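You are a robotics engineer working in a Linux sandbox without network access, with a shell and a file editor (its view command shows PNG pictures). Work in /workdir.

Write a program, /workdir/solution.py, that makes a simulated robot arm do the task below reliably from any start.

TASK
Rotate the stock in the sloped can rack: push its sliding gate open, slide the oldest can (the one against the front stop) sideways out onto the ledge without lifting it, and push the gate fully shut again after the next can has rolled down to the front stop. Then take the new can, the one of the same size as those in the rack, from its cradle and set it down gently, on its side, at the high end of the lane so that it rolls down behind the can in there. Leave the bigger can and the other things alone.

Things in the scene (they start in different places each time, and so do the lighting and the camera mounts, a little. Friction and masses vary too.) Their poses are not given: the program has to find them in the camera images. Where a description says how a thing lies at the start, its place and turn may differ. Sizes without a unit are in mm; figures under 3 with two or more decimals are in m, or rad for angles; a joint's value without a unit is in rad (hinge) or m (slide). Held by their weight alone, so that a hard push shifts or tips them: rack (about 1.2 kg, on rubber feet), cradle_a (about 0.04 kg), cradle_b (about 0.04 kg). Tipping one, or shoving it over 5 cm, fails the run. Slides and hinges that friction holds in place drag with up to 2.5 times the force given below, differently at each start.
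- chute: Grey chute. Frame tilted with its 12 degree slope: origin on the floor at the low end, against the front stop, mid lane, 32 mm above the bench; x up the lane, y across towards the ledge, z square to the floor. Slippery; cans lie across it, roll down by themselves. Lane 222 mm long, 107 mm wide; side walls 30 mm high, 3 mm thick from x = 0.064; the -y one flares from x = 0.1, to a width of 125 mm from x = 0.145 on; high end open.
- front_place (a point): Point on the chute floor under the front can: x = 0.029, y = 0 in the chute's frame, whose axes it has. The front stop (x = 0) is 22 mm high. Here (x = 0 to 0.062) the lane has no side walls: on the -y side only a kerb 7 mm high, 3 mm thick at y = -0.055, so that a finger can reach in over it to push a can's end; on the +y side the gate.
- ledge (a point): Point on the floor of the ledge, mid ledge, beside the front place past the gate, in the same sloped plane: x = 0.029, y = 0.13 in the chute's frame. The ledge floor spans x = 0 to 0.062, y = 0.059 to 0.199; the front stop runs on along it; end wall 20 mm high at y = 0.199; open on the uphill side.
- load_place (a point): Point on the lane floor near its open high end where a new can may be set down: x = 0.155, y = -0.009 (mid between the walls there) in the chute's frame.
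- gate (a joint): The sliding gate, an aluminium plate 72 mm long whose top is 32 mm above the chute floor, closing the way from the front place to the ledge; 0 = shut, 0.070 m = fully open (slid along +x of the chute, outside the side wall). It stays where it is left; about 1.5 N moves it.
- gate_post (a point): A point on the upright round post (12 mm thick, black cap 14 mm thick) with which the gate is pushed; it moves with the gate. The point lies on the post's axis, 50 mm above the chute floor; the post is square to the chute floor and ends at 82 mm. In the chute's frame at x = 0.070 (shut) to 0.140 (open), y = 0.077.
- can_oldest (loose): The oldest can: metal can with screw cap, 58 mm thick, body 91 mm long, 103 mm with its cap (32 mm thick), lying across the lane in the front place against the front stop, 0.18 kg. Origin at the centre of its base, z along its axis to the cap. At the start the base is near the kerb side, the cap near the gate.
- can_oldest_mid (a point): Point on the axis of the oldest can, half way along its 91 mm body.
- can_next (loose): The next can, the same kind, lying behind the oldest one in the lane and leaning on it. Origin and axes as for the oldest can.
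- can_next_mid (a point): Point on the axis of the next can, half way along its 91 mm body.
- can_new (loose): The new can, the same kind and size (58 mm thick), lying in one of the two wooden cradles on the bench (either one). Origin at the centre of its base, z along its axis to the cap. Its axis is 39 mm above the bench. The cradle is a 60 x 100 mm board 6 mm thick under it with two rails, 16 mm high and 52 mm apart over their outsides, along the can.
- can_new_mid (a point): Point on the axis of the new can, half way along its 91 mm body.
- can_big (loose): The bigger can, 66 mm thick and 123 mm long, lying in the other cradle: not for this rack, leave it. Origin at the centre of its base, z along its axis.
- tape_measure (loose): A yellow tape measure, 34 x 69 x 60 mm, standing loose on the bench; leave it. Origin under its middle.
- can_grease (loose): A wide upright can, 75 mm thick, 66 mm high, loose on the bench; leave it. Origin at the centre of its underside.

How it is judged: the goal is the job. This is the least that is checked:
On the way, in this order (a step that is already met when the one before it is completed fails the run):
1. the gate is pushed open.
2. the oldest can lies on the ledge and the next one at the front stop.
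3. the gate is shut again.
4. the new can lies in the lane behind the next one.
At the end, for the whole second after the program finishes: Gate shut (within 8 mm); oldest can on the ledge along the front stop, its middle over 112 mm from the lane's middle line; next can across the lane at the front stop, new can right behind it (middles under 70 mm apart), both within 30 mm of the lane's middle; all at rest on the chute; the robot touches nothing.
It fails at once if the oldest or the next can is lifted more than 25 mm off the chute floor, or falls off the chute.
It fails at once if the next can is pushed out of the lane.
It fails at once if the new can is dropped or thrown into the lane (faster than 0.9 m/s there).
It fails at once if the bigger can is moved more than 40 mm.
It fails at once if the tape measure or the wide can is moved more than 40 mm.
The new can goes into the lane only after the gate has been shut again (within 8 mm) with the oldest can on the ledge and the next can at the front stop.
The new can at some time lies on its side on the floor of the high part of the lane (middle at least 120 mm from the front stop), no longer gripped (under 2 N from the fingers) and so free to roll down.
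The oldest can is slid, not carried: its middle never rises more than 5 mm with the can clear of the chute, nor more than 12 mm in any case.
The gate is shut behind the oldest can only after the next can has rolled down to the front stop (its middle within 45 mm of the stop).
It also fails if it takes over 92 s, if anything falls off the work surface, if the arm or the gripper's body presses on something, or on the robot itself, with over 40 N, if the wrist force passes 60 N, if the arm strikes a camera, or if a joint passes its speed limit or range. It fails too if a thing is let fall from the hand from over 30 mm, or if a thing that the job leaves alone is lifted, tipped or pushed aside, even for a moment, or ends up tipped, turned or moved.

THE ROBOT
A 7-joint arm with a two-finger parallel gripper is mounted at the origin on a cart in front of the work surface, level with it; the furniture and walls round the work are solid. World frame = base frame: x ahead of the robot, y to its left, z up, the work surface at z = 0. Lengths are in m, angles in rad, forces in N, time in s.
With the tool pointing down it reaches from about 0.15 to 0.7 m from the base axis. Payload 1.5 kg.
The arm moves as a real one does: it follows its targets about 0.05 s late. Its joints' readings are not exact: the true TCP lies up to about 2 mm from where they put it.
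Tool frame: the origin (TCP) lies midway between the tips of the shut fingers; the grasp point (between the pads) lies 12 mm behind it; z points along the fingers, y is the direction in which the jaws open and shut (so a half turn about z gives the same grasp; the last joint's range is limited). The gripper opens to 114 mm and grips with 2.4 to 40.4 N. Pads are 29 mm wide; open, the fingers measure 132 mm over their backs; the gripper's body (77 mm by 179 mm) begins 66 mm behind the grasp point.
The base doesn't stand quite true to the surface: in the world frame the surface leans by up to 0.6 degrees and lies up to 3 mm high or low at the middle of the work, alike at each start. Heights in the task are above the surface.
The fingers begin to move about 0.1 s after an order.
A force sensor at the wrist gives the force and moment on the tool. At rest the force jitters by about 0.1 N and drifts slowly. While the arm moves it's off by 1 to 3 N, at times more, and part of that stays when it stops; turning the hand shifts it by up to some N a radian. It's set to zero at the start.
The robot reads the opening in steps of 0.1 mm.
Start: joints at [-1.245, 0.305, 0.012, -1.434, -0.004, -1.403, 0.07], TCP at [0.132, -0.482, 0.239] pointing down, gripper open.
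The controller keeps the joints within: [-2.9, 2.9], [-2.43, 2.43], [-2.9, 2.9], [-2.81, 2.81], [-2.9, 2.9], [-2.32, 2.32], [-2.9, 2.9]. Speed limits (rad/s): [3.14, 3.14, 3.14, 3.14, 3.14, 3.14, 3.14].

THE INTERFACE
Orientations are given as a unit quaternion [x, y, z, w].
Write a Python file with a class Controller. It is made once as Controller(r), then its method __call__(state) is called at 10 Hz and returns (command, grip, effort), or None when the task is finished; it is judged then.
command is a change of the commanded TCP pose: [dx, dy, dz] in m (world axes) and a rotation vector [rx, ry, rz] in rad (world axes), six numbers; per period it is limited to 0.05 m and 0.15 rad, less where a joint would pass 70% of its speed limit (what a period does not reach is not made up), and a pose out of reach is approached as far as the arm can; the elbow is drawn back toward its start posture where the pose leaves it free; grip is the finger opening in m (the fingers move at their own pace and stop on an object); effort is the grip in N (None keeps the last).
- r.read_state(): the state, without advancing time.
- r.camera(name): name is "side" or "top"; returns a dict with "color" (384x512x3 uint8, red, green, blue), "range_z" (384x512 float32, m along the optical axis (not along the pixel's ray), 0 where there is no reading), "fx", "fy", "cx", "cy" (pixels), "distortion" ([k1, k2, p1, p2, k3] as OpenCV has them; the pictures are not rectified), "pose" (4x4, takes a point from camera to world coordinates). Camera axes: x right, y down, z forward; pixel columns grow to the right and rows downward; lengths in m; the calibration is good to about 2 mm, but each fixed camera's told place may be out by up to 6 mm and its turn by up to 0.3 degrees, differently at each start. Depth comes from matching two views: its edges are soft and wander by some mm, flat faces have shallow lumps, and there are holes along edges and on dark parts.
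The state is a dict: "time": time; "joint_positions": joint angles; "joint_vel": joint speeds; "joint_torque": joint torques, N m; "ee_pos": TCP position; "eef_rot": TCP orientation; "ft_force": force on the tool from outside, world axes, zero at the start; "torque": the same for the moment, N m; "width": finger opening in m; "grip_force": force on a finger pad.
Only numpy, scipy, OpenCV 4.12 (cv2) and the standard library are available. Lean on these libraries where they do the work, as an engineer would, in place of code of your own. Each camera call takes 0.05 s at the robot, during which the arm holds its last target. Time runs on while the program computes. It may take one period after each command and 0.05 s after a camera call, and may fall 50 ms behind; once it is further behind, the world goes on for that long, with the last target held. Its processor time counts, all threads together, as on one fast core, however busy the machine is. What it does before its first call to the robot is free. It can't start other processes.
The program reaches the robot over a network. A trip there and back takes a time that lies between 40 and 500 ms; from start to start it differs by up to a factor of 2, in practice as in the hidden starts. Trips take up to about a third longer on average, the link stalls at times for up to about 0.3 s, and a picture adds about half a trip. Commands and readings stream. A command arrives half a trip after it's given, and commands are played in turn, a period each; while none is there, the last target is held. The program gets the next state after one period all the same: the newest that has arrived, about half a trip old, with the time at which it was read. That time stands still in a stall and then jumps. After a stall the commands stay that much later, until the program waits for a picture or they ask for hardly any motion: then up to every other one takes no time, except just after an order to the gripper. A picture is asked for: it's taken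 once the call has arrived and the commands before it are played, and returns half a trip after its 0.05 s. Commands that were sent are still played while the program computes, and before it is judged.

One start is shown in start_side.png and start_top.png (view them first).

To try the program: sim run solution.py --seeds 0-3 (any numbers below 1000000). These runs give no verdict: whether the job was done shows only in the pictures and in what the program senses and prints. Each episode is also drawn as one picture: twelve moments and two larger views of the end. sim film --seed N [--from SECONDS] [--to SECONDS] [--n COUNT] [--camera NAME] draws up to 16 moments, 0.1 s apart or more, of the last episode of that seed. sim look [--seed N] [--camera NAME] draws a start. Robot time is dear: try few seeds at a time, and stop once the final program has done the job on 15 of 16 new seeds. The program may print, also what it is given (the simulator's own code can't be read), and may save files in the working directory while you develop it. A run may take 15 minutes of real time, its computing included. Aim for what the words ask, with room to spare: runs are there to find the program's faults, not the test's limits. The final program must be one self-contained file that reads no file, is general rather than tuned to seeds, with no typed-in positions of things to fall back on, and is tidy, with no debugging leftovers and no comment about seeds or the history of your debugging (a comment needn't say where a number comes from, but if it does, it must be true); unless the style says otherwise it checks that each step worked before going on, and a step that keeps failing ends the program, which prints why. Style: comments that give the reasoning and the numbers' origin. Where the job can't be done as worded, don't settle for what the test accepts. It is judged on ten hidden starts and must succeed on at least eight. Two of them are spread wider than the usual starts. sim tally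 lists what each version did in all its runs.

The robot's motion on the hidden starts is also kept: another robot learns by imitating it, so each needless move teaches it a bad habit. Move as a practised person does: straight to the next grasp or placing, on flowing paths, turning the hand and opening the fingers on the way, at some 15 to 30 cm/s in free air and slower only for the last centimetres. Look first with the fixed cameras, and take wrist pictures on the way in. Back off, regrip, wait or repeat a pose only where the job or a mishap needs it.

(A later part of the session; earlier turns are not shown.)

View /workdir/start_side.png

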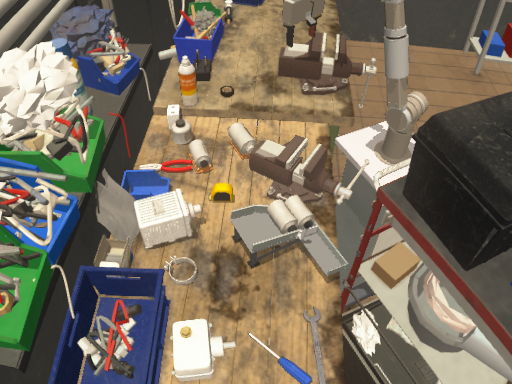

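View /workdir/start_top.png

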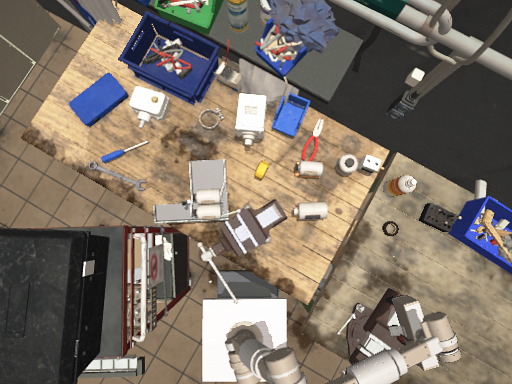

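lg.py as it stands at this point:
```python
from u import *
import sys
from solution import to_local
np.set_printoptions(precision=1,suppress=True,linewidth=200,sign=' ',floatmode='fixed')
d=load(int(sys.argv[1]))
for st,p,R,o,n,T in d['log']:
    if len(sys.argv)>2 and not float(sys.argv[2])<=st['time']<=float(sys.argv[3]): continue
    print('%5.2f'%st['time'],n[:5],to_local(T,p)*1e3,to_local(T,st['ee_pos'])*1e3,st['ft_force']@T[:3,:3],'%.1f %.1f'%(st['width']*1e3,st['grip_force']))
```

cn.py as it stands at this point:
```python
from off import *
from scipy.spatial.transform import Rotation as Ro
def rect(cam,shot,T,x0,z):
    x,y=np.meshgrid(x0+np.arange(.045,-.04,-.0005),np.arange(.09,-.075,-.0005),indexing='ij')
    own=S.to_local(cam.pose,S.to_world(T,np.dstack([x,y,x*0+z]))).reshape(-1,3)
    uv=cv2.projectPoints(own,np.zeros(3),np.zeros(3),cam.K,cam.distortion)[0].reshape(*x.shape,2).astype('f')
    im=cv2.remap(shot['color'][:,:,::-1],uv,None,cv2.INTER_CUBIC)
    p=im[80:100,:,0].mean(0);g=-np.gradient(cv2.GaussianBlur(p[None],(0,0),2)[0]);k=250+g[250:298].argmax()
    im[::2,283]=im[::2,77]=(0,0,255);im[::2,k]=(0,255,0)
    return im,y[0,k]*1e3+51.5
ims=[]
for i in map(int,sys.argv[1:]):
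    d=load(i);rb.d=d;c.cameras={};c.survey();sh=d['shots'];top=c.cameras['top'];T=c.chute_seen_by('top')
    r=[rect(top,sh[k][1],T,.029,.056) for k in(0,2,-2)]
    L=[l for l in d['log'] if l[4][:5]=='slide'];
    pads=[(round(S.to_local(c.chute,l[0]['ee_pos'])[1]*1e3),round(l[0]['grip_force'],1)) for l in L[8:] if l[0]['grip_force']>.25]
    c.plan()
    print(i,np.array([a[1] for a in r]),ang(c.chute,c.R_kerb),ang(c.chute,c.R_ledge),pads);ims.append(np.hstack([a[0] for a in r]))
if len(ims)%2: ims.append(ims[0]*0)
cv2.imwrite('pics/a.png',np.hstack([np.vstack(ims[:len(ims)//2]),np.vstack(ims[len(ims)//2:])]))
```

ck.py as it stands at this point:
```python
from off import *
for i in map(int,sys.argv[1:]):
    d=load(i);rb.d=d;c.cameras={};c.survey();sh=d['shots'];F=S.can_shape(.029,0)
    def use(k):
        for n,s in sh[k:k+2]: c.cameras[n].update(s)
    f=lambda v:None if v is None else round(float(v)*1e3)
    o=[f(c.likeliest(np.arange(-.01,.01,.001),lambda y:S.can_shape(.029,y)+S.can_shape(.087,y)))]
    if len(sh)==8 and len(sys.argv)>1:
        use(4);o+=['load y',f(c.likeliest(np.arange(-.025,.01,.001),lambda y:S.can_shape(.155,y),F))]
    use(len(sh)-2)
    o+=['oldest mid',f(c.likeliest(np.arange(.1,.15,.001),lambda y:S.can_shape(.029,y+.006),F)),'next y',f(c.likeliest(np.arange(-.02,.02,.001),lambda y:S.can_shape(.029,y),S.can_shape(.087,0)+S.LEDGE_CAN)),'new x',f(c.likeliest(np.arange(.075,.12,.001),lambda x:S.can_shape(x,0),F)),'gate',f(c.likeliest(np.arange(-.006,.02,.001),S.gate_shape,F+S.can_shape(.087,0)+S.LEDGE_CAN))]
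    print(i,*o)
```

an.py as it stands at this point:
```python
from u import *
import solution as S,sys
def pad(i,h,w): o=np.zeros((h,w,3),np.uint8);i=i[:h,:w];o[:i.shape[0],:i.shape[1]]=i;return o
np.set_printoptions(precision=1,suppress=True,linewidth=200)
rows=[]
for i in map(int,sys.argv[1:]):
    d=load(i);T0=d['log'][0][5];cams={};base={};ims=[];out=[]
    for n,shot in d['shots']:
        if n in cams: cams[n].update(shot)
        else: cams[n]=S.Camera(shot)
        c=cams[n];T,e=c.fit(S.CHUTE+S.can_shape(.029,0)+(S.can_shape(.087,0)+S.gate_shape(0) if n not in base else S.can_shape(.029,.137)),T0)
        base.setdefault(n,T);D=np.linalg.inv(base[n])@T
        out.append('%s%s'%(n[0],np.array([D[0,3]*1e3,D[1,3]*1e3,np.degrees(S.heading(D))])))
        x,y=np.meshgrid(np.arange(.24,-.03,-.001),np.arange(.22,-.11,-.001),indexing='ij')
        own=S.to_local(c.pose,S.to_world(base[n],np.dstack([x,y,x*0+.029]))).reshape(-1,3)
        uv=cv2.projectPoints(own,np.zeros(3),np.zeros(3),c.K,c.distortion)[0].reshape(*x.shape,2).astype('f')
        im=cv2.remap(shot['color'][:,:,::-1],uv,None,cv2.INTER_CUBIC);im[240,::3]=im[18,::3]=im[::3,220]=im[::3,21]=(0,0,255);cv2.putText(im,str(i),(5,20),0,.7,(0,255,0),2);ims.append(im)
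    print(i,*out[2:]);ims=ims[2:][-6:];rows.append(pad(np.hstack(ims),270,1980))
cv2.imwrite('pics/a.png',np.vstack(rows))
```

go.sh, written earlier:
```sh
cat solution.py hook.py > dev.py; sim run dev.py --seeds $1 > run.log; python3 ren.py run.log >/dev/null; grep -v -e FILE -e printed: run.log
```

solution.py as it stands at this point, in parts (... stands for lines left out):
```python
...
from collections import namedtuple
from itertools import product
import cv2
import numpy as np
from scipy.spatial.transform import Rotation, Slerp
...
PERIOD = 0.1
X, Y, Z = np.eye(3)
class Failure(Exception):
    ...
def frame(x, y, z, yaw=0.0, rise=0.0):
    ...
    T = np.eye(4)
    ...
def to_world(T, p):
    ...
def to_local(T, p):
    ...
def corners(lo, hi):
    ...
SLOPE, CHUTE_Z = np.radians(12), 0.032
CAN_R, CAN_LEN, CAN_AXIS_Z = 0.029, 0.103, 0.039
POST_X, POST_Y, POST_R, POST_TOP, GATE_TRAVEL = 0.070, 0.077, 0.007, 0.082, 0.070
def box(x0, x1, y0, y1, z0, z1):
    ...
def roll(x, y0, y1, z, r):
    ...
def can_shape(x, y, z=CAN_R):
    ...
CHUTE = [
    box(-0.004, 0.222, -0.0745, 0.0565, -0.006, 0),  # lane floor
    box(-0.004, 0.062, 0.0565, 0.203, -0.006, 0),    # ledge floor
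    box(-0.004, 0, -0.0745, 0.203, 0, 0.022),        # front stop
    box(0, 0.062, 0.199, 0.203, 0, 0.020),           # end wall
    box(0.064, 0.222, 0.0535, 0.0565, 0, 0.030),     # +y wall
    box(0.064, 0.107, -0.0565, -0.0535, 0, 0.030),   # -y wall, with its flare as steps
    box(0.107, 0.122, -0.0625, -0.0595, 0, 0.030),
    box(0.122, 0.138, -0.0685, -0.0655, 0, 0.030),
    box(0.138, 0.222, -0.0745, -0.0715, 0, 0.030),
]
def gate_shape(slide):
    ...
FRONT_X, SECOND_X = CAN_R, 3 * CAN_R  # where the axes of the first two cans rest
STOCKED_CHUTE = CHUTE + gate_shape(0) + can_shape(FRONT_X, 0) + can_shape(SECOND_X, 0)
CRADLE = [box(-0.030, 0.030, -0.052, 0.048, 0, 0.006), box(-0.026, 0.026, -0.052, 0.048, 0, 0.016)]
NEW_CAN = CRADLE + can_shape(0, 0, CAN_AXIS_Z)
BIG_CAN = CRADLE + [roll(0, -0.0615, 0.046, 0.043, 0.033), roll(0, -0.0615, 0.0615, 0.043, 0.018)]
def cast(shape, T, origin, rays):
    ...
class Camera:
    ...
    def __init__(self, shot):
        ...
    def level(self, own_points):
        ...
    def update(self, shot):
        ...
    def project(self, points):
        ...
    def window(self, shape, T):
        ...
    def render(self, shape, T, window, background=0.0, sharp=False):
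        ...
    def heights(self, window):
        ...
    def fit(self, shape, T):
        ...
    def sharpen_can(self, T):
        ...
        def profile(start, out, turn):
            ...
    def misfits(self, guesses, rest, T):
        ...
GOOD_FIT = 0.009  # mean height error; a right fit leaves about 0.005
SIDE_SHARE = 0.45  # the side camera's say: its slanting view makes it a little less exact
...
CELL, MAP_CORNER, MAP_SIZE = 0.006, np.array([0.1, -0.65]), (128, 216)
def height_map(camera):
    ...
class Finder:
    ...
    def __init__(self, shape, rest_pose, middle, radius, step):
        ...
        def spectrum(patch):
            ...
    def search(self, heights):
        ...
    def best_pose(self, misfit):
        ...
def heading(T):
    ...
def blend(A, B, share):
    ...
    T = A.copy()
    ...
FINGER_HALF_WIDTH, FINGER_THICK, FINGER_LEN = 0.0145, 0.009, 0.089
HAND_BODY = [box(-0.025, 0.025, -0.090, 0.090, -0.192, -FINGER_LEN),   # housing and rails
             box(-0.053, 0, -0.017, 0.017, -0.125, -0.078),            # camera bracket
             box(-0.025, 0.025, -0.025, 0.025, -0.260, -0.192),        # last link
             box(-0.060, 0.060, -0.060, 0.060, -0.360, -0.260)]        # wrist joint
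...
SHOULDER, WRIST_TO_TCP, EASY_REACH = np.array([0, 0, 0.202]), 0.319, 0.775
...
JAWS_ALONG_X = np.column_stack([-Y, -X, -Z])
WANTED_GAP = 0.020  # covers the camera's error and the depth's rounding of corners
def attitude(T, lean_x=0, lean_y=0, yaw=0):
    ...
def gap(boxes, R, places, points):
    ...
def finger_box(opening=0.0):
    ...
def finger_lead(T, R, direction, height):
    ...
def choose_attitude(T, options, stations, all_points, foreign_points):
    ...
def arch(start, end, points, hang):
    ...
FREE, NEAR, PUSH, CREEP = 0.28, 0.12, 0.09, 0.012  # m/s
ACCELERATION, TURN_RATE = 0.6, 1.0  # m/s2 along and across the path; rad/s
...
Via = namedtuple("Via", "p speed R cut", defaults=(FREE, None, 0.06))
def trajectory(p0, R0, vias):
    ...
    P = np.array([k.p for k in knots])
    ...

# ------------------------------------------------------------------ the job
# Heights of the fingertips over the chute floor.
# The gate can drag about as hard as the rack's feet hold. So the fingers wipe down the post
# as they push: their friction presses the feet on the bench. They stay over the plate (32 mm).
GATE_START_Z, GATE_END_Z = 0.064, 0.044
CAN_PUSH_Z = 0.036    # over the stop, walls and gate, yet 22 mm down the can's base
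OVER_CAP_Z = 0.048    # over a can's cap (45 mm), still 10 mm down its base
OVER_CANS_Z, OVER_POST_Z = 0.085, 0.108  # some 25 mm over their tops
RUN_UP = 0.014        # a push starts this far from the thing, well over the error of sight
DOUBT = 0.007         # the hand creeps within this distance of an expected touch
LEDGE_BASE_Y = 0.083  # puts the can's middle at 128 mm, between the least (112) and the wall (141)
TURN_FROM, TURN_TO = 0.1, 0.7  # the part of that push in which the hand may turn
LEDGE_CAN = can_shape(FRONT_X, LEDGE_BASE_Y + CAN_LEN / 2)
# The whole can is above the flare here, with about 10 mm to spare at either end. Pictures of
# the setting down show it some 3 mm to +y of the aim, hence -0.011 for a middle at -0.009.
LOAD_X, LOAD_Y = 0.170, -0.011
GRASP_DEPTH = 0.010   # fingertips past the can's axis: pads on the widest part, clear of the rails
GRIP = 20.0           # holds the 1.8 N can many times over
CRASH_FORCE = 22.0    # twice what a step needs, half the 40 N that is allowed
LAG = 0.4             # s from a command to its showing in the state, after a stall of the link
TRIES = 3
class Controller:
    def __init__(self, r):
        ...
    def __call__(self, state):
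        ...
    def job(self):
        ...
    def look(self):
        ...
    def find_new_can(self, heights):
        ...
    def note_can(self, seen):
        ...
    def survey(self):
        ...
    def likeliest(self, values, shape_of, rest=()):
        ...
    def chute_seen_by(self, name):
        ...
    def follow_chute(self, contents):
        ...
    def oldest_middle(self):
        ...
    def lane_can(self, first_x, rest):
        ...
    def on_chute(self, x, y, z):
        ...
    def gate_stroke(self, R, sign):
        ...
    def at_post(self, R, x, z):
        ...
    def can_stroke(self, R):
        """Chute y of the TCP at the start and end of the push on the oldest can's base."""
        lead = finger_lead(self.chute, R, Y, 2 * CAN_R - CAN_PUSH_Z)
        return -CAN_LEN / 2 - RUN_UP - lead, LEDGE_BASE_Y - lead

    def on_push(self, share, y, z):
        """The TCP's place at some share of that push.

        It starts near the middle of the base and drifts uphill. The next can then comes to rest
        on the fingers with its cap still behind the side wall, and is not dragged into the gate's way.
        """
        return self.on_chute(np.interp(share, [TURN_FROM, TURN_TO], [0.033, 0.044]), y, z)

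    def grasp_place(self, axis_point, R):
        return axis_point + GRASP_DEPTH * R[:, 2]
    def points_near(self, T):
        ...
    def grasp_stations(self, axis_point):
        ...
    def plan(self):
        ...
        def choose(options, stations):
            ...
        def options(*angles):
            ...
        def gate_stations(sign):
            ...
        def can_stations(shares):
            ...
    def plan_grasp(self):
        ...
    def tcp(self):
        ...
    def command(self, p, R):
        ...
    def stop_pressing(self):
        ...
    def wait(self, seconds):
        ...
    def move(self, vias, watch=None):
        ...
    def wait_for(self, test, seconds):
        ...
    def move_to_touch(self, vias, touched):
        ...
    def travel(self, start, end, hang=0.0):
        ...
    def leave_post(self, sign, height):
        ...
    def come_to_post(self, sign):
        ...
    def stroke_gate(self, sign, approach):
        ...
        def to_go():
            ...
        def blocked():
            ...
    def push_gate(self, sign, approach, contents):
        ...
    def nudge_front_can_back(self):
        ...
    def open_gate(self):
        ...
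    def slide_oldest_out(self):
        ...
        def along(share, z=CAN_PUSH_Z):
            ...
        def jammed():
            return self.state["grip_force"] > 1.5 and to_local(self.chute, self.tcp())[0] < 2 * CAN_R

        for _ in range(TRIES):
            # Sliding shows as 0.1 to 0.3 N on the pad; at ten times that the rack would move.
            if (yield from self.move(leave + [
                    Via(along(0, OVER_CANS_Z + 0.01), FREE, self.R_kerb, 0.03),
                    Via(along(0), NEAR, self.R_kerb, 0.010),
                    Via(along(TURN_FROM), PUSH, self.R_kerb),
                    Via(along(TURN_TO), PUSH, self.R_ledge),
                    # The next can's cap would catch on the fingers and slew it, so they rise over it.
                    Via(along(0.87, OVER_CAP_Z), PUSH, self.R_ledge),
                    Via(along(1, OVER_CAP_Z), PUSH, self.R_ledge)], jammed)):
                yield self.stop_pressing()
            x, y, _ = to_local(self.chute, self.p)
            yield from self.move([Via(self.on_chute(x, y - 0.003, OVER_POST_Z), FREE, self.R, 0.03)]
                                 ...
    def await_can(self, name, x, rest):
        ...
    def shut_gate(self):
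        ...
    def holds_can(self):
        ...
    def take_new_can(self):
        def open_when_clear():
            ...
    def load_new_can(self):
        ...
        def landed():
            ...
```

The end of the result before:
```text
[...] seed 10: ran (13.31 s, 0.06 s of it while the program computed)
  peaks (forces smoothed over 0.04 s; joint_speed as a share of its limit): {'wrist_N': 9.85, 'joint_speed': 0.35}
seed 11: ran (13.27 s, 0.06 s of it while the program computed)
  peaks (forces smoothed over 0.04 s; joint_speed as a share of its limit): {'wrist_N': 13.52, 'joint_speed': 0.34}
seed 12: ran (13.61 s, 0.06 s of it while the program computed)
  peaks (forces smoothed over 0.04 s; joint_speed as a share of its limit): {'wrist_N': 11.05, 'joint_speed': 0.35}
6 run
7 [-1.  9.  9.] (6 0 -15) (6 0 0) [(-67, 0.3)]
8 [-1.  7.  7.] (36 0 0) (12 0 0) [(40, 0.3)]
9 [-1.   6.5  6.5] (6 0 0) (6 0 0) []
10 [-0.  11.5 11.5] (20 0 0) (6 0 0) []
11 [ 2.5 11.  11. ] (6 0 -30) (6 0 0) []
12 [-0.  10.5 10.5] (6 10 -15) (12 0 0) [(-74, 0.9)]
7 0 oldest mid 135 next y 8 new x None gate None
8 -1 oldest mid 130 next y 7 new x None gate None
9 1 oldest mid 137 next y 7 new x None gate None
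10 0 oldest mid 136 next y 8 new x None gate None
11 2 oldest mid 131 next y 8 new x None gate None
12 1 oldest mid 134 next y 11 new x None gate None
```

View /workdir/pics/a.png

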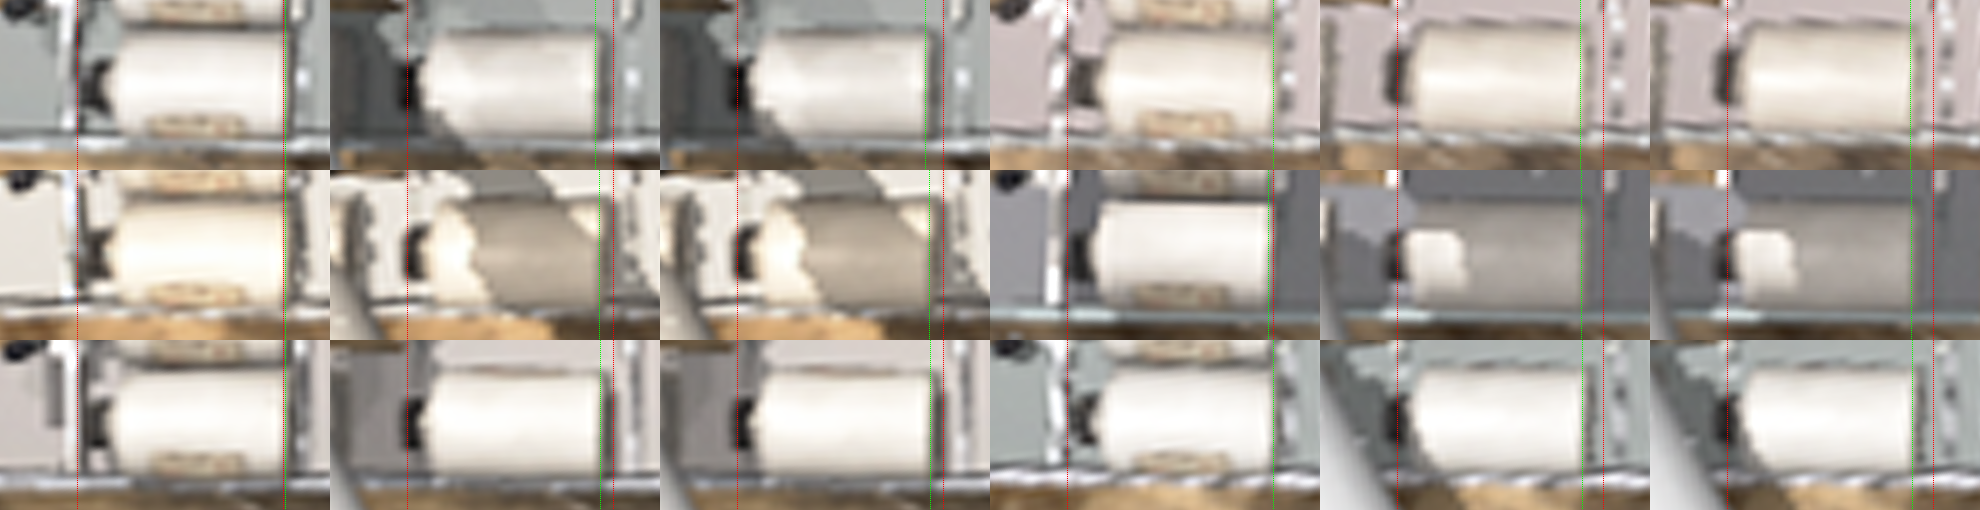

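```bash
cd /workdir; python3 lg.py 10 9.0 10.8; sim film --seed 10 --from 9.3 --to 10.8 --n 16 --camera top; sim film --seed 10 --from 9.9 --to 10.0 --n 1 --camera top; python3 -c "
import cv2,glob
for f in glob.glob('pics/part*_10.png'): print(f,cv2.imread(f).shape)"
```

```text
 9.10 slide [ 43.6  23.9  37.6] [ 35.3 -13.4  35.4] [-0.0 -0.4 -0.3] 0.4 0.1
 9.20 slide [ 44.0  32.3  40.2] [35.0 -5.0 35.8] [-0.6 -0.2 -0.7] 0.4 0.1
 9.30 slide [ 44.0  40.4  43.8] [ 36.0   3.9  35.7] [-0.2 -0.6 -0.7] 0.4 0.1
 9.39 slide [ 44.0  48.7  46.8] [ 37.5  12.0  35.9] [-0.8 -0.8  0.1] 0.4 0.1
 9.50 slide [ 44.0  57.5  48.0] [ 39.3  21.3  37.2] [-0.5 -1.2 -0.2] 0.4 0.1
 9.60 slide [ 44.0  65.6  48.0] [ 38.4  29.6  38.9] [-0.4 -0.1 -0.2] 0.4 0.0
 9.70 slide [ 44.0  68.5  48.0] [ 38.5  37.5  42.1] [-0.5 -0.3 -0.2] 0.4 0.1
 9.80 slide [ 44.0  68.4  51.0] [ 39.5  45.3  45.7] [-1.0 -0.8  0.4] 0.4 0.2
 9.90 slide [ 44.0  67.9  59.8] [ 41.2  53.9  48.9] [ 0.1 -0.0 -0.4] 0.4 0.2
10.00 slide [ 44.0  67.2  74.6] [ 42.6  63.1  51.5] [-1.1  0.3 -0.3] 0.4 0.1
10.09 slide [ 45.8  66.5  91.1] [ 41.9  70.6  51.7] [-1.1 -0.1  0.3] 0.4 0.1
10.19 slide [  52.0   66.6  102.1] [ 41.4  70.3  52.2] [-0.3 -0.3  0.5] 0.4 0.0
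10.30 slide [  62.9   67.3  109.0] [ 40.0  67.1  55.7] [-0.5 -0.3 -0.1] 0.4 0.0
10.40 slide [  79.9   68.8  112.3] [ 40.9  64.2  68.3] [ 1.5 -1.4 -0.8] 0.4 0.0
10.49 slide [ 103.0   70.9  115.0] [ 42.6  64.2  83.7] [ 0.9 -0.9 -0.5] 0.4 0.0
10.59 slide [ 127.3   73.1  117.9] [ 47.6  65.7  97.8] [ 0.2  0.4 -0.4] 0.4 0.0
10.69 slide [ 145.8   74.8  119.9] [  56.2   67.7  108.4] [-0.9 -0.4 -0.0] 0.4 0.0
10.79 slide [ 158.4   75.9  117.6] [  71.8   68.7  114.9] [-0.0  0.3  0.8] 0.4 0.0
picture: /workdir/pics/part_2_10.png
picture: /workdir/pics/part_3_10.png
pics/part_3_10.png (450, 1200, 3)
pics/part_2_10.png (900, 1200, 3)
```

```bash
cd /workdir; for t in 9.3 9.5 9.7 9.8 9.9 10.0 10.1 10.2 10.3 10.5; do sim film --seed 10 --from $t --to $t --n 1 --camera top; done > f.txt; python3 - <<'E'
import cv2,numpy as np
fs=[l.split()[-1] for l in open('f.txt')]
ims=[cv2.resize(cv2.imread(f)[190:275,195:295],None,fx=4,fy=4,interpolation=cv2.INTER_CUBIC) for f in fs]
cv2.imwrite('pics/a.png',np.vstack([np.hstack(ims[:5]),np.hstack(ims[5:])]))
E
```

View /workdir/pics/a.png

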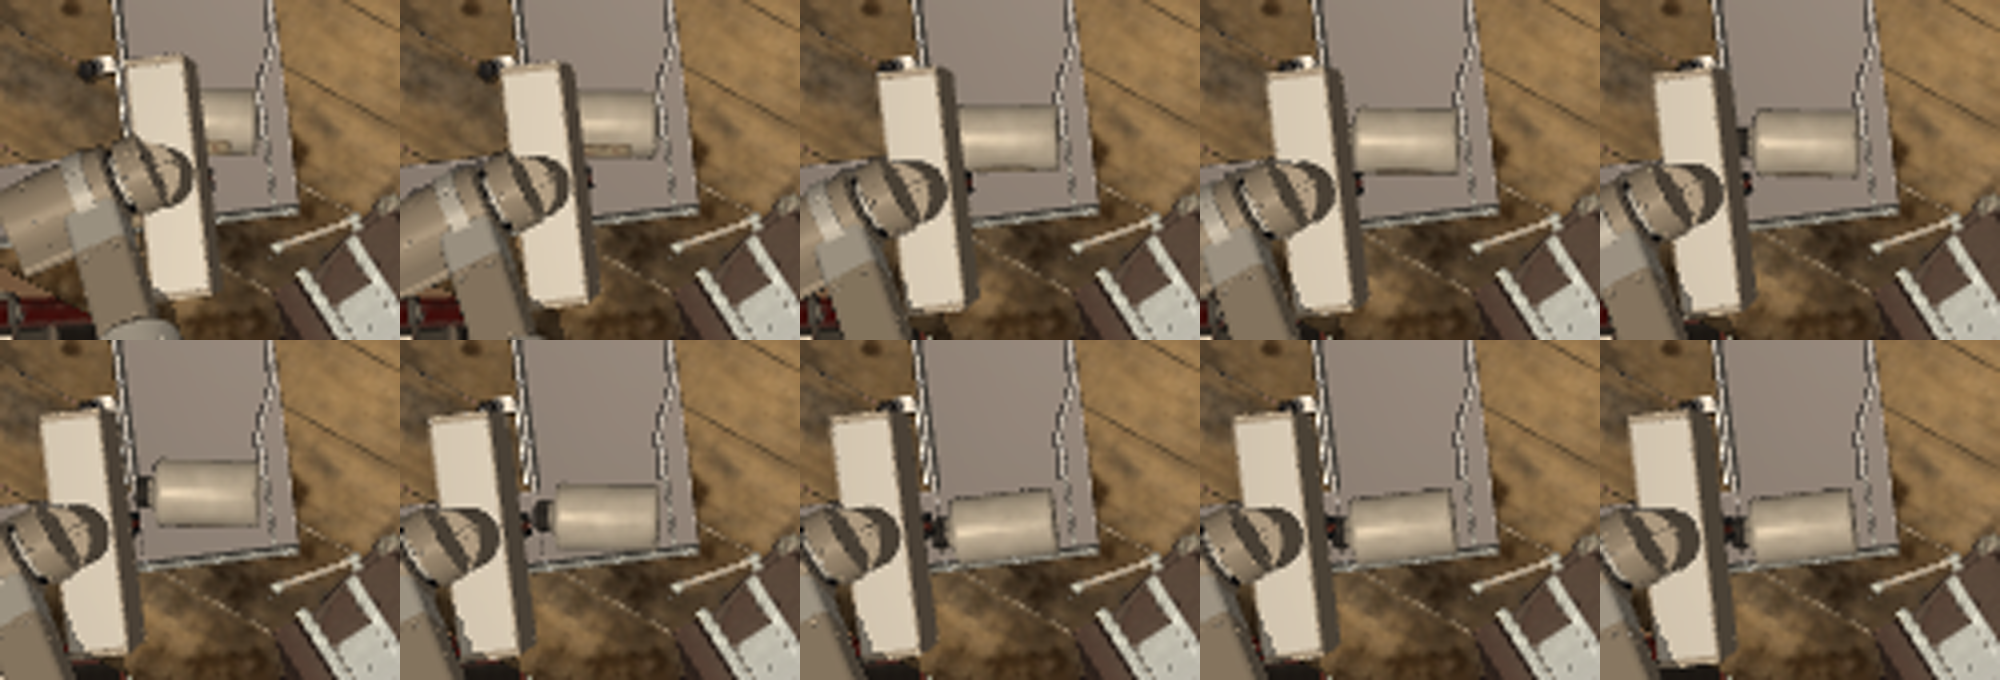

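```bash
cd /workdir; python3 - <<'E'
s=open('solution.py').read()
def rep(a,b,n=1):
    global s
    assert s.count(a)==n,(s.count(a),a); s=s.replace(a,b)
rep("OVER_CAP_Z = 0.048    # over a can's cap (45 mm), still 10 mm down its base","OVER_CAP_Z = 0.050    # over a can's cap (45 mm), under the top of its body (58 mm)")
rep("LEDGE_BASE_Y = 0.083  # puts the can's middle at 128 mm, between the least (112) and the wall (141)","""# Pushed this far the oldest can's middle is at 132 mm (the least is 112, the wall is met at
# 141), and the 29 mm wide fingers have just passed the next can's cap.
LEDGE_BASE_Y = 0.086""")
rep('''                    # The next can's cap would catch on the fingers and slew it, so they rise over it.
                    Via(along(0.87, OVER_CAP_Z), PUSH, self.R_ledge),
                    Via(along(1, OVER_CAP_Z), PUSH, self.R_ledge)], jammed)):''','''                    Via(along(1), PUSH, self.R_ledge, 0.001),
                    # Last held at its cap end, the next can rolls down askew and would skid into
                    # the gate's way. The fingers go down with it as a fence, and ease it back.
                    Via(self.on_chute(0.036, end, CAN_PUSH_Z), 2 * CREEP, self.R_ledge),
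                    Via(self.on_chute(0.034, end - 0.006, CAN_PUSH_Z), 2 * CREEP, self.R_ledge)], jammed)):''')
rep("Via(self.on_chute(x, y - 0.003, OVER_POST_Z), FREE, self.R, 0.03)","Via(self.on_chute(x, y, OVER_POST_Z), FREE, self.R, 0.03)")
rep('''        It starts near the middle of the base and drifts uphill. The next can then comes to rest
        on the fingers with its cap still behind the side wall, and is not dragged into the gate's way.''','''        It starts near the middle of the base and drifts uphill, so that the next can, when it
        comes to lean on the fingers, is still between the side walls.''')
open('solution.py','w').write(s)
E
bash go.sh 7-12 half.py | grep -v drawn; python3 cn.py 7 8 9 10 11 12;python3 ck.py 7 8 9 10 11 12; python3 lg.py 11 9.4 11.2
```

```text
seed 7: ran (14.03 s, 0.06 s of it while the program computed)
  peaks (forces smoothed over 0.04 s; joint_speed as a share of its limit): {'wrist_N': 11.42, 'joint_speed': 0.38}
seed 8: ran (13.8 s, 0.11 s of it while the program computed)
  peaks (forces smoothed over 0.04 s; joint_speed as a share of its limit): {'wrist_N': 14.44, 'joint_speed': 0.41}
seed 9: ran (13.82 s, 0.07 s of it while the program computed)
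  peaks (forces smoothed over 0.04 s; joint_speed as a share of its limit): {'wrist_N': 10.24, 'joint_speed': 0.27}
seed 10: ran (14.02 s, 0.06 s of it while the program computed)
  peaks (forces smoothed over 0.04 s; joint_speed as a share of its limit): {'wrist_N': 9.85, 'joint_speed': 0.35}
seed 11: ran (13.87 s, 0.06 s of it while the program computed)
  peaks (forces smoothed over 0.04 s; joint_speed as a share of its limit): {'wrist_N': 13.52, 'joint_speed': 0.34}
seed 12: ran (14.21 s, 0.06 s of it while the program computed)
  peaks (forces smoothed over 0.04 s; joint_speed as a share of its limit): {'wrist_N': 11.05, 'joint_speed': 0.45}
6 run
7 [-1.  -1.5 -1.5] (6 0 -15) (6 0 0) []
8 [-1.  -1.5 -1.5] (36 0 0) (12 0 0) [(39, 0.5), (46, 0.6), (54, 0.3), (64, 0.3)]
9 [-1. -0. -0.] (6 0 0) (12 0 0) [(70, 0.4)]
10 [-0.  1.  1.] (20 0 0) (6 0 0) [(44, 0.4), (53, 0.3)]
11 [2.5 3.  3. ] (6 0 -30) (6 0 0) [(-65, 0.3), (64, 0.3)]
12 [-0.  -0.5 -0.5] (6 10 -15) (6 -10 0) [(38, 0.4)]
7 0 oldest mid 139 next y -3 new x None gate None
8 -1 oldest mid 135 next y -2 new x None gate None
9 1 oldest mid 141 next y -1 new x None gate None
10 0 oldest mid 138 next y -2 new x None gate None
11 2 oldest mid 135 next y -3 new x None gate None
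12 1 oldest mid 132 next y -2 new x None gate None
 9.47 slide [ 44.0  55.8  36.0] [ 40.5  24.4  36.6] [-0.2 -0.5 -1.0] 0.4 0.1
 9.57 slide [ 44.0  64.7  36.0] [ 41.1  33.6  36.7] [-0.2 -1.0 -0.2] 0.4 0.1
 9.67 slide [ 44.0  70.8  36.0] [ 41.0  43.5  36.6] [-0.0 -0.5 -0.8] 0.4 0.2
 9.78 slide [ 41.9  71.5  36.0] [ 41.2  53.3  36.7] [-0.7 -0.5 -0.0] 0.4 0.2
 9.87 slide [ 39.5  71.5  36.0] [ 41.5  61.1  36.7] [-0.0 -0.3  0.6] 0.4 0.1
 9.97 slide [ 37.2  71.1  36.0] [ 41.3  70.0  36.9] [ 0.2 -0.0  0.2] 0.4 0.1
10.07 slide [ 35.4  69.5  36.0] [ 39.9  75.4  37.1] [-0.6  0.5  0.4] 0.4 0.0
10.18 slide [ 34.6  67.3  36.0] [ 39.5  73.3  36.0] [ 0.3  0.2  0.5] 0.4 0.0
10.28 slide [ 34.0  65.5  36.0] [ 36.2  71.2  34.7] [ 0.7 -0.3  0.2] 0.4 0.1
10.38 slide [ 34.0  65.5  39.0] [ 33.8  70.1  35.1] [-0.0  0.4 -0.2] 0.4 0.1
10.47 slide [ 34.0  65.5  47.8] [ 32.4  68.3  35.7] [ 0.3  0.5 -0.1] 0.4 0.1
10.57 slide [ 34.0  65.5  62.5] [ 31.6  66.6  36.3] [ 0.2  0.1 -0.3] 0.4 0.1
10.68 slide [ 34.1  65.5  81.6] [ 31.4  65.4  38.0] [ 0.4  0.4  0.2] 0.4 0.1
10.78 slide [ 37.7  65.8  95.8] [ 29.6  64.2  43.6] [-0.6  0.2 -1.3] 0.4 0.3
10.87 slide [  45.6   66.5  105.0] [ 28.5  63.5  54.7] [-0.9  0.1 -0.3] 0.4 0.0
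10.97 slide [  58.6   67.6  110.5] [ 30.2  62.7  74.2] [ 0.7  0.3 -1.0] 0.4 0.0
11.07 slide [  77.9   69.2  112.8] [ 33.1  63.1  90.3] [-0.1  0.2  0.9] 0.4 0.0
11.18 slide [ 103.1   71.3  115.6] [  39.6   64.4  103.2] [ 0.1  0.8 -0.5] 0.4 0.0
```

```bash
cd /workdir; sed -i 's/^LEDGE_BASE_Y = 0.086/LEDGE_BASE_Y = 0.085/; s/end - 0.006, CAN_PUSH_Z/end - 0.004, CAN_PUSH_Z/; s/middle is at 132 mm/middle is at 131 mm/' solution.py
cat > injA.py <<'E'

LOAD_Y=-0.018
class Controller(Controller):
    miss=True; nogrip=1
    def at_post(s,R,x,z): return super().at_post(R,x,z)+(0.03*s.chute[:3,1] if s.miss and s.R_load is not None else 0)
    def stroke_gate(s,sign,app):
        r=yield from super().stroke_gate(sign,app); s.miss=False; print('stroke',sign,r,s.state['time']); return r
    def holds_can(s): return s.nogrip==0 and super().holds_can()
    def note_can(s,c):
        if s.can is not None: s.nogrip=0; o=s.can.copy(); super().note_can(c); print('refound',(s.can-o)[:2,3])
        else: super().note_can(c)
E
cat > injB.py <<'E'

class Controller(Controller):
    def plan(s):
        super().plan(); s.R_open=attitude(s.chute,18,0,90); s.R_shut=attitude(s.chute,6,0,90)
    def stroke_gate(s,sign,app):
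        r=yield from super().stroke_gate(sign,app); print('stroke',sign,r,s.state['time'],to_local(s.chute,s.tcp())); return r
    def nudge_front_can_back(s):
        print('nudge',s.state['time']); yield from super().nudge_front_can_back()
    def shut_gate(s):
        R=s.R_kerb;P=s.on_chute
        yield from s.move(s.leave_post(0,.11)+[Via(P(.03,-.08,.11),FREE,R,.02),Via(P(.03,-.08,.036),NEAR,R,.005),Via(P(.03,-.053,.036),.03,R,.001),Via(P(.03,-.06,.11),NEAR,R,.02)]+s.come_to_post(-1))
        yield from super().shut_gate()
E
bash go.sh 15 injA.py; python3 ck.py 15;  bash go.sh 14 injB.py; python3 ck.py 14; python3 an.py 15 14; python3 lg.py 14 16.5 24
```

View /workdir/pics/a.png

```text
seed 15: ran (40.49 s, 0.07 s of it while the program computed)
  peaks (forces smoothed over 0.04 s; joint_speed as a share of its limit): {'wrist_N': 13.84, 'joint_speed': 0.38}
    stroke 1 False 7.4833
    stroke 1 True 12.05
    stroke -1 True 20.4417
    refound [0.00036714 0.00044614]
    Stock rotated.
seed 15 drawn, picture: /workdir/pics/film_52_15.png
1 run
15 0 oldest mid 135 next y 3 new x 86 gate 2
seed 14: ran (39.16 s, 0.08 s of it while the program computed)
  peaks (forces smoothed over 0.04 s; joint_speed as a share of its limit): {'wrist_N': 10.72, 'joint_speed': 0.33}
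    stroke 1 True 5.9417 [0.1074428  0.07582347 0.04902181]
    stroke -1 False 21.6583 [0.12969067 0.07297819 0.05297406]
    stroke -1 True 26.4333 [0.08876603 0.07259692 0.04723478]
    Stock rotated.
seed 14 drawn, picture: /workdir/pics/film_53_14.png
1 run
14 1 load y None oldest mid 137 next y 7 new x 86 gate 1
15 t[-0.2  1.4 -0. ] s[-0.3 -0.8 -0. ] t[-0.5  2.3 -0.1] s[-0.9  2.  -0.4] t[-0.5  2.9 -0.7] s[-1.4  1.3 -0.7] t[0.5 0.7 0.1] s[-0.1  0.3 -0.1]
14 t[-2.1  2.6 -0.9] s[-0.6  1.  -0.2] t[-0.7  1.8 -0. ] s[-0.8  2.1 -0.4] t[-0.8 -0.4 -0.2] s[-1.7  2.4 -0.7]
16.56 shut_ [ 30.0 -80.0  49.3] [ 32.1 -83.4  98.7] [-0.7 -0.6  0.3] 0.4 0.0
16.66 shut_ [ 30.0 -79.9  39.8] [ 32.4 -84.5  88.3] [ 0.6  0.6 -0.4] 0.4 0.0
16.77 shut_ [ 30.0 -77.7  36.5] [ 31.3 -82.7  74.6] [ 0.1  0.5  0.6] 0.4 0.0
16.87 shut_ [ 30.0 -74.8  36.0] [ 30.7 -81.6  61.9] [-0.1 -0.5  0.8] 0.4 0.0
16.95 shut_ [ 30.0 -71.8  36.0] [ 30.4 -81.1  51.5] [ 0.2  0.2  0.4] 0.4 0.0
17.06 shut_ [ 30.0 -68.9  36.0] [ 30.2 -82.1  40.7] [-0.1  0.1 -0.4] 0.4 0.0
17.16 shut_ [ 30.0 -65.9  36.0] [ 30.3 -82.9  36.7] [ 0.4  0.1 -0.3] 0.4 0.0
17.26 shut_ [ 30.0 -62.9  36.0] [ 30.4 -79.7  36.0] [-0.0  0.5 -0.2] 0.4 0.0
17.36 shut_ [ 30.0 -60.0  36.0] [ 30.3 -76.1  35.7] [ 0.4  0.3 -0.3] 0.4 0.0
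17.38 shut_ [ 30.0 -57.0  36.0] [ 30.0 -75.2  35.7] [-0.1  0.6 -0.1] 0.4 0.0
17.56 shut_ [ 30.0 -54.1  36.0] [ 29.8 -69.6  35.2] [-0.3 -0.1  0.1] 0.4 0.0
17.66 shut_ [ 30.0 -53.2  38.4] [ 29.5 -66.4  35.0] [-0.1 -0.2 -0.2] 0.4 0.0
17.77 shut_ [ 30.0 -54.0  46.3] [ 29.1 -63.5  34.9] [-0.2  0.5 -0.1] 0.4 0.1
17.87 shut_ [ 30.0 -55.1  58.0] [ 28.9 -61.3  34.7] [-0.4 -0.5  0.3] 0.4 0.2
17.96 shut_ [ 30.0 -56.2  69.8] [ 28.4 -58.1  34.6] [ 0.6 -0.0 -0.0] 0.4 0.1
18.07 shut_ [ 30.0 -57.3  81.6] [ 27.6 -55.4  37.1] [ 0.9 -0.3 -1.4] 0.4 0.1
18.17 shut_ [ 30.1 -58.3  93.4] [ 28.1 -54.4  45.7] [ 0.3  0.3 -1.5] 0.4 0.1
18.27 shut_ [ 32.6 -56.9 103.6] [ 29.0 -55.4  58.3] [-0.9  0.0 -0.5] 0.4 0.0
18.37 shut_ [ 38.2 -52.2 109.5] [ 29.8 -57.6  70.8] [-0.9 -0.4 -0.4] 0.4 0.0
18.46 shut_ [ 47.8 -43.2 111.6] [ 30.0 -59.4  81.8] [ 0.4 -0.5 -0.4] 0.4 0.0
18.56 shut_ [ 59.7 -32.0 112.7] [ 30.2 -61.2  93.6] [-1.1  0.6 -0.5] 0.4 0.0
18.66 shut_ [ 69.2 -23.1 113.5] [ 33.2 -61.7 103.8] [-0.7 -0.0  0.8] 0.4 0.0
18.76 shut_ [ 77.1 -15.6 114.2] [ 38.8 -57.5 110.1] [-0.5 -0.2 -0.1] 0.4 0.0
18.87 shut_ [ 84.2  -9.0 114.8] [ 50.2 -48.3 115.3] [-0.7 -0.0 -0.4] 0.4 0.0
18.96 shut_ [ 90.7  -2.8 115.4] [ 61.1 -37.8 116.6] [ 0.3 -0.8 -0.7] 0.4 0.0
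19.06 shut_ [  96.9    3.0  116.0] [ 70.2 -27.0 117.7] [ 0.7 -0.5 -1.0] 0.4 0.0
19.16 shut_ [ 102.9    8.7  116.5] [ 77.8 -17.8 118.5] [-1.1 -0.3  0.6] 0.4 0.0
19.26 shut_ [ 109.0   14.4  117.1] [ 84.6 -12.1 119.4] [ 1.0 -1.2  0.1] 0.4 0.0
19.36 shut_ [ 115.2   20.3  117.6] [ 91.1  -6.0 120.1] [-0.5 -1.1 -0.4] 0.4 0.0
19.45 shut_ [ 121.7   26.4  118.2] [ 96.7  -0.5 120.6] [ 0.4 -0.4  0.4] 0.4 0.0
19.57 shut_ [ 128.8   33.1  118.8] [ 103.7    6.3  121.4] [-0.8  0.1 -0.1] 0.4 0.0
19.66 shut_ [ 136.7   40.6  119.5] [ 109.0   12.0  121.9] [-0.4  0.1 -0.1] 0.4 0.0
19.76 shut_ [ 146.3   49.5  120.4] [ 115.0   18.5  122.6] [-0.1  0.0  0.0] 0.4 0.0
19.85 shut_ [ 158.1   60.7  121.2] [ 120.8   24.3  123.2] [-0.1  0.0 -0.0] 0.4 0.0
19.96 shut_ [ 167.2   69.3  118.0] [ 126.5   30.7  124.3] [-0.3 -0.6  1.0] 0.4 0.0
20.07 shut_ [ 172.7   74.4  110.6] [ 135.2   38.7  125.1] [-0.1  1.1 -0.1] 0.4 0.0
20.16 shut_ [ 175.2   76.8   99.4] [ 144.0   46.8  125.9] [-0.4 -0.5  0.5] 0.4 0.0
20.27 shut_ [ 175.4   77.0   87.5] [ 157.3   57.8  126.5] [ 1.1 -0.5 -0.5] 0.4 0.0
20.31 shut_ [ 175.4   77.0   75.7] [ 161.5   61.6  125.7] [ 0.7  1.0 -0.9] 0.4 0.0
20.31 shut_ [ 175.4   77.0   66.9] [ 161.5   61.6  125.7] [ 0.7  1.0 -0.9] 0.4 0.0
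20.56 shut_ [ 175.4   77.0   64.0] [ 174.5   74.4  103.8] [ 0.9 -0.2 -1.0] 0.4 0.0
20.66 shut_ [ 172.5   77.0   63.5] [ 177.3   75.0   91.8] [ 1.6  0.1  0.4] 0.4 0.0
20.77 shut_ [ 164.5   77.0   62.0] [ 177.1   73.8   77.7] [-0.4  0.1 -0.7] 0.4 0.0
20.87 shut_ [ 155.8   77.0   60.4] [ 176.6   72.7   67.8] [ 0.8  0.3 -1.0] 0.4 0.0
20.97 shut_ [ 147.0   77.0   58.8] [ 176.8   71.3   64.1] [ 1.2  0.3 -0.9] 0.4 0.0
21.06 shut_ [ 138.2   77.0   57.2] [ 173.4   70.6   60.6] [ 1.4  0.2 -0.2] 0.4 0.0
21.15 shut_ [ 129.5   77.0   55.6] [ 164.5   71.7   57.8] [-1.2 -0.4 -0.7] 0.4 0.0
21.25 shut_ [ 120.7   77.0   54.1] [ 157.3   74.1   56.6] [ 1.0 -0.7  1.9] 0.4 1.2
21.36 shut_ [ 111.9   77.0   52.5] [ 151.3   74.1   56.4] [ 2.4  0.3  2.7] 0.4 1.2
21.46 shut_ [ 103.3   77.0   50.9] [ 143.0   73.0   55.1] [ 2.9  0.5  2.0] 0.4 1.3
21.56 shut_ [ 98.5  77.0  50.0] [ 134.4   73.0   53.9] [ 2.5 -0.3  1.6] 0.4 1.4
21.66 shut_ [ 101.0   77.0   50.5] [ 129.2   73.0   53.1] [ 6.1  0.5  2.5] 0.4 2.9
21.75 shut_ [ 107.8   77.0   52.2] [ 123.8   72.8   53.1] [ 7.6  2.8  4.1] 0.4 2.6
21.86 shut_ [ 112.0   77.0   56.5] [ 108.8   73.5   49.9] [ 3.0 -0.2  1.3] 0.4 1.4
21.95 shut_ [ 112.5   77.0   64.8] [ 102.3   73.4   48.9] [ 2.5 -0.4  1.6] 0.4 1.4
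22.06 shut_ [ 112.5   77.0   78.1] [ 100.6   73.4   49.1] [ 1.7 -0.4 -2.7] 0.4 1.0
22.16 shut_ [ 112.5   77.0   96.4] [ 102.8   74.4   52.6] [-0.7 -0.1 -1.1] 0.4 0.0
22.26 shut_ [ 112.5   77.0  118.0] [ 108.6   76.0   57.5] [ 0.1  0.1  0.2] 0.4 0.0
22.37 shut_ [ 112.5   77.0  135.5] [ 109.2   75.2   62.9] [ 0.3 -0.0 -1.0] 0.4 0.0
22.47 shut_ [ 112.5   77.0  148.0] [ 110.2   73.6   75.6] [-0.3  1.0 -1.3] 0.4 0.0
22.56 shut_ [ 112.5   77.0  155.5] [ 111.5   72.0   93.0] [ 1.7 -0.1 -1.0] 0.4 0.0
22.67 shut_ [ 112.5   77.0  158.0] [ 111.8   72.5  116.3] [ 0.3 -0.2  0.3] 0.4 0.0
22.76 shut_ [ 115.4   75.6  156.5] [ 112.4   71.8  133.0] [ 0.1 -0.1 -0.4] 0.4 0.0
23.34 shut_ [ 122.8   75.8  152.4] [ 112.5   73.0  157.7] [-0.2 -0.2 -0.3] 0.4 0.0
23.44 shut_ [ 135.2   76.1  145.5] [ 115.3   73.5  159.9] [-1.3 -0.1  0.3] 0.4 0.0
23.55 shut_ [ 152.0   76.4  136.0] [ 123.0   74.5  156.9] [-0.4 -0.1  0.3] 0.4 0.0
23.64 shut_ [ 164.9   76.7  125.0] [ 134.4   73.5  150.1] [ 1.2  0.5 -1.5] 0.4 0.0
23.74 shut_ [ 171.5   76.9  114.4] [ 149.9   73.5  141.9] [ 1.2 -0.3  0.0] 0.4 0.0
23.84 shut_ [ 174.7   77.0  103.2] [ 163.4   73.0  130.7] [ 0.3  0.6  0.5] 0.4 0.0
23.95 shut_ [ 175.5   77.0   91.5] [ 172.6   70.2  118.3] [ 0.5 -0.1  0.6] 0.4 0.0
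```

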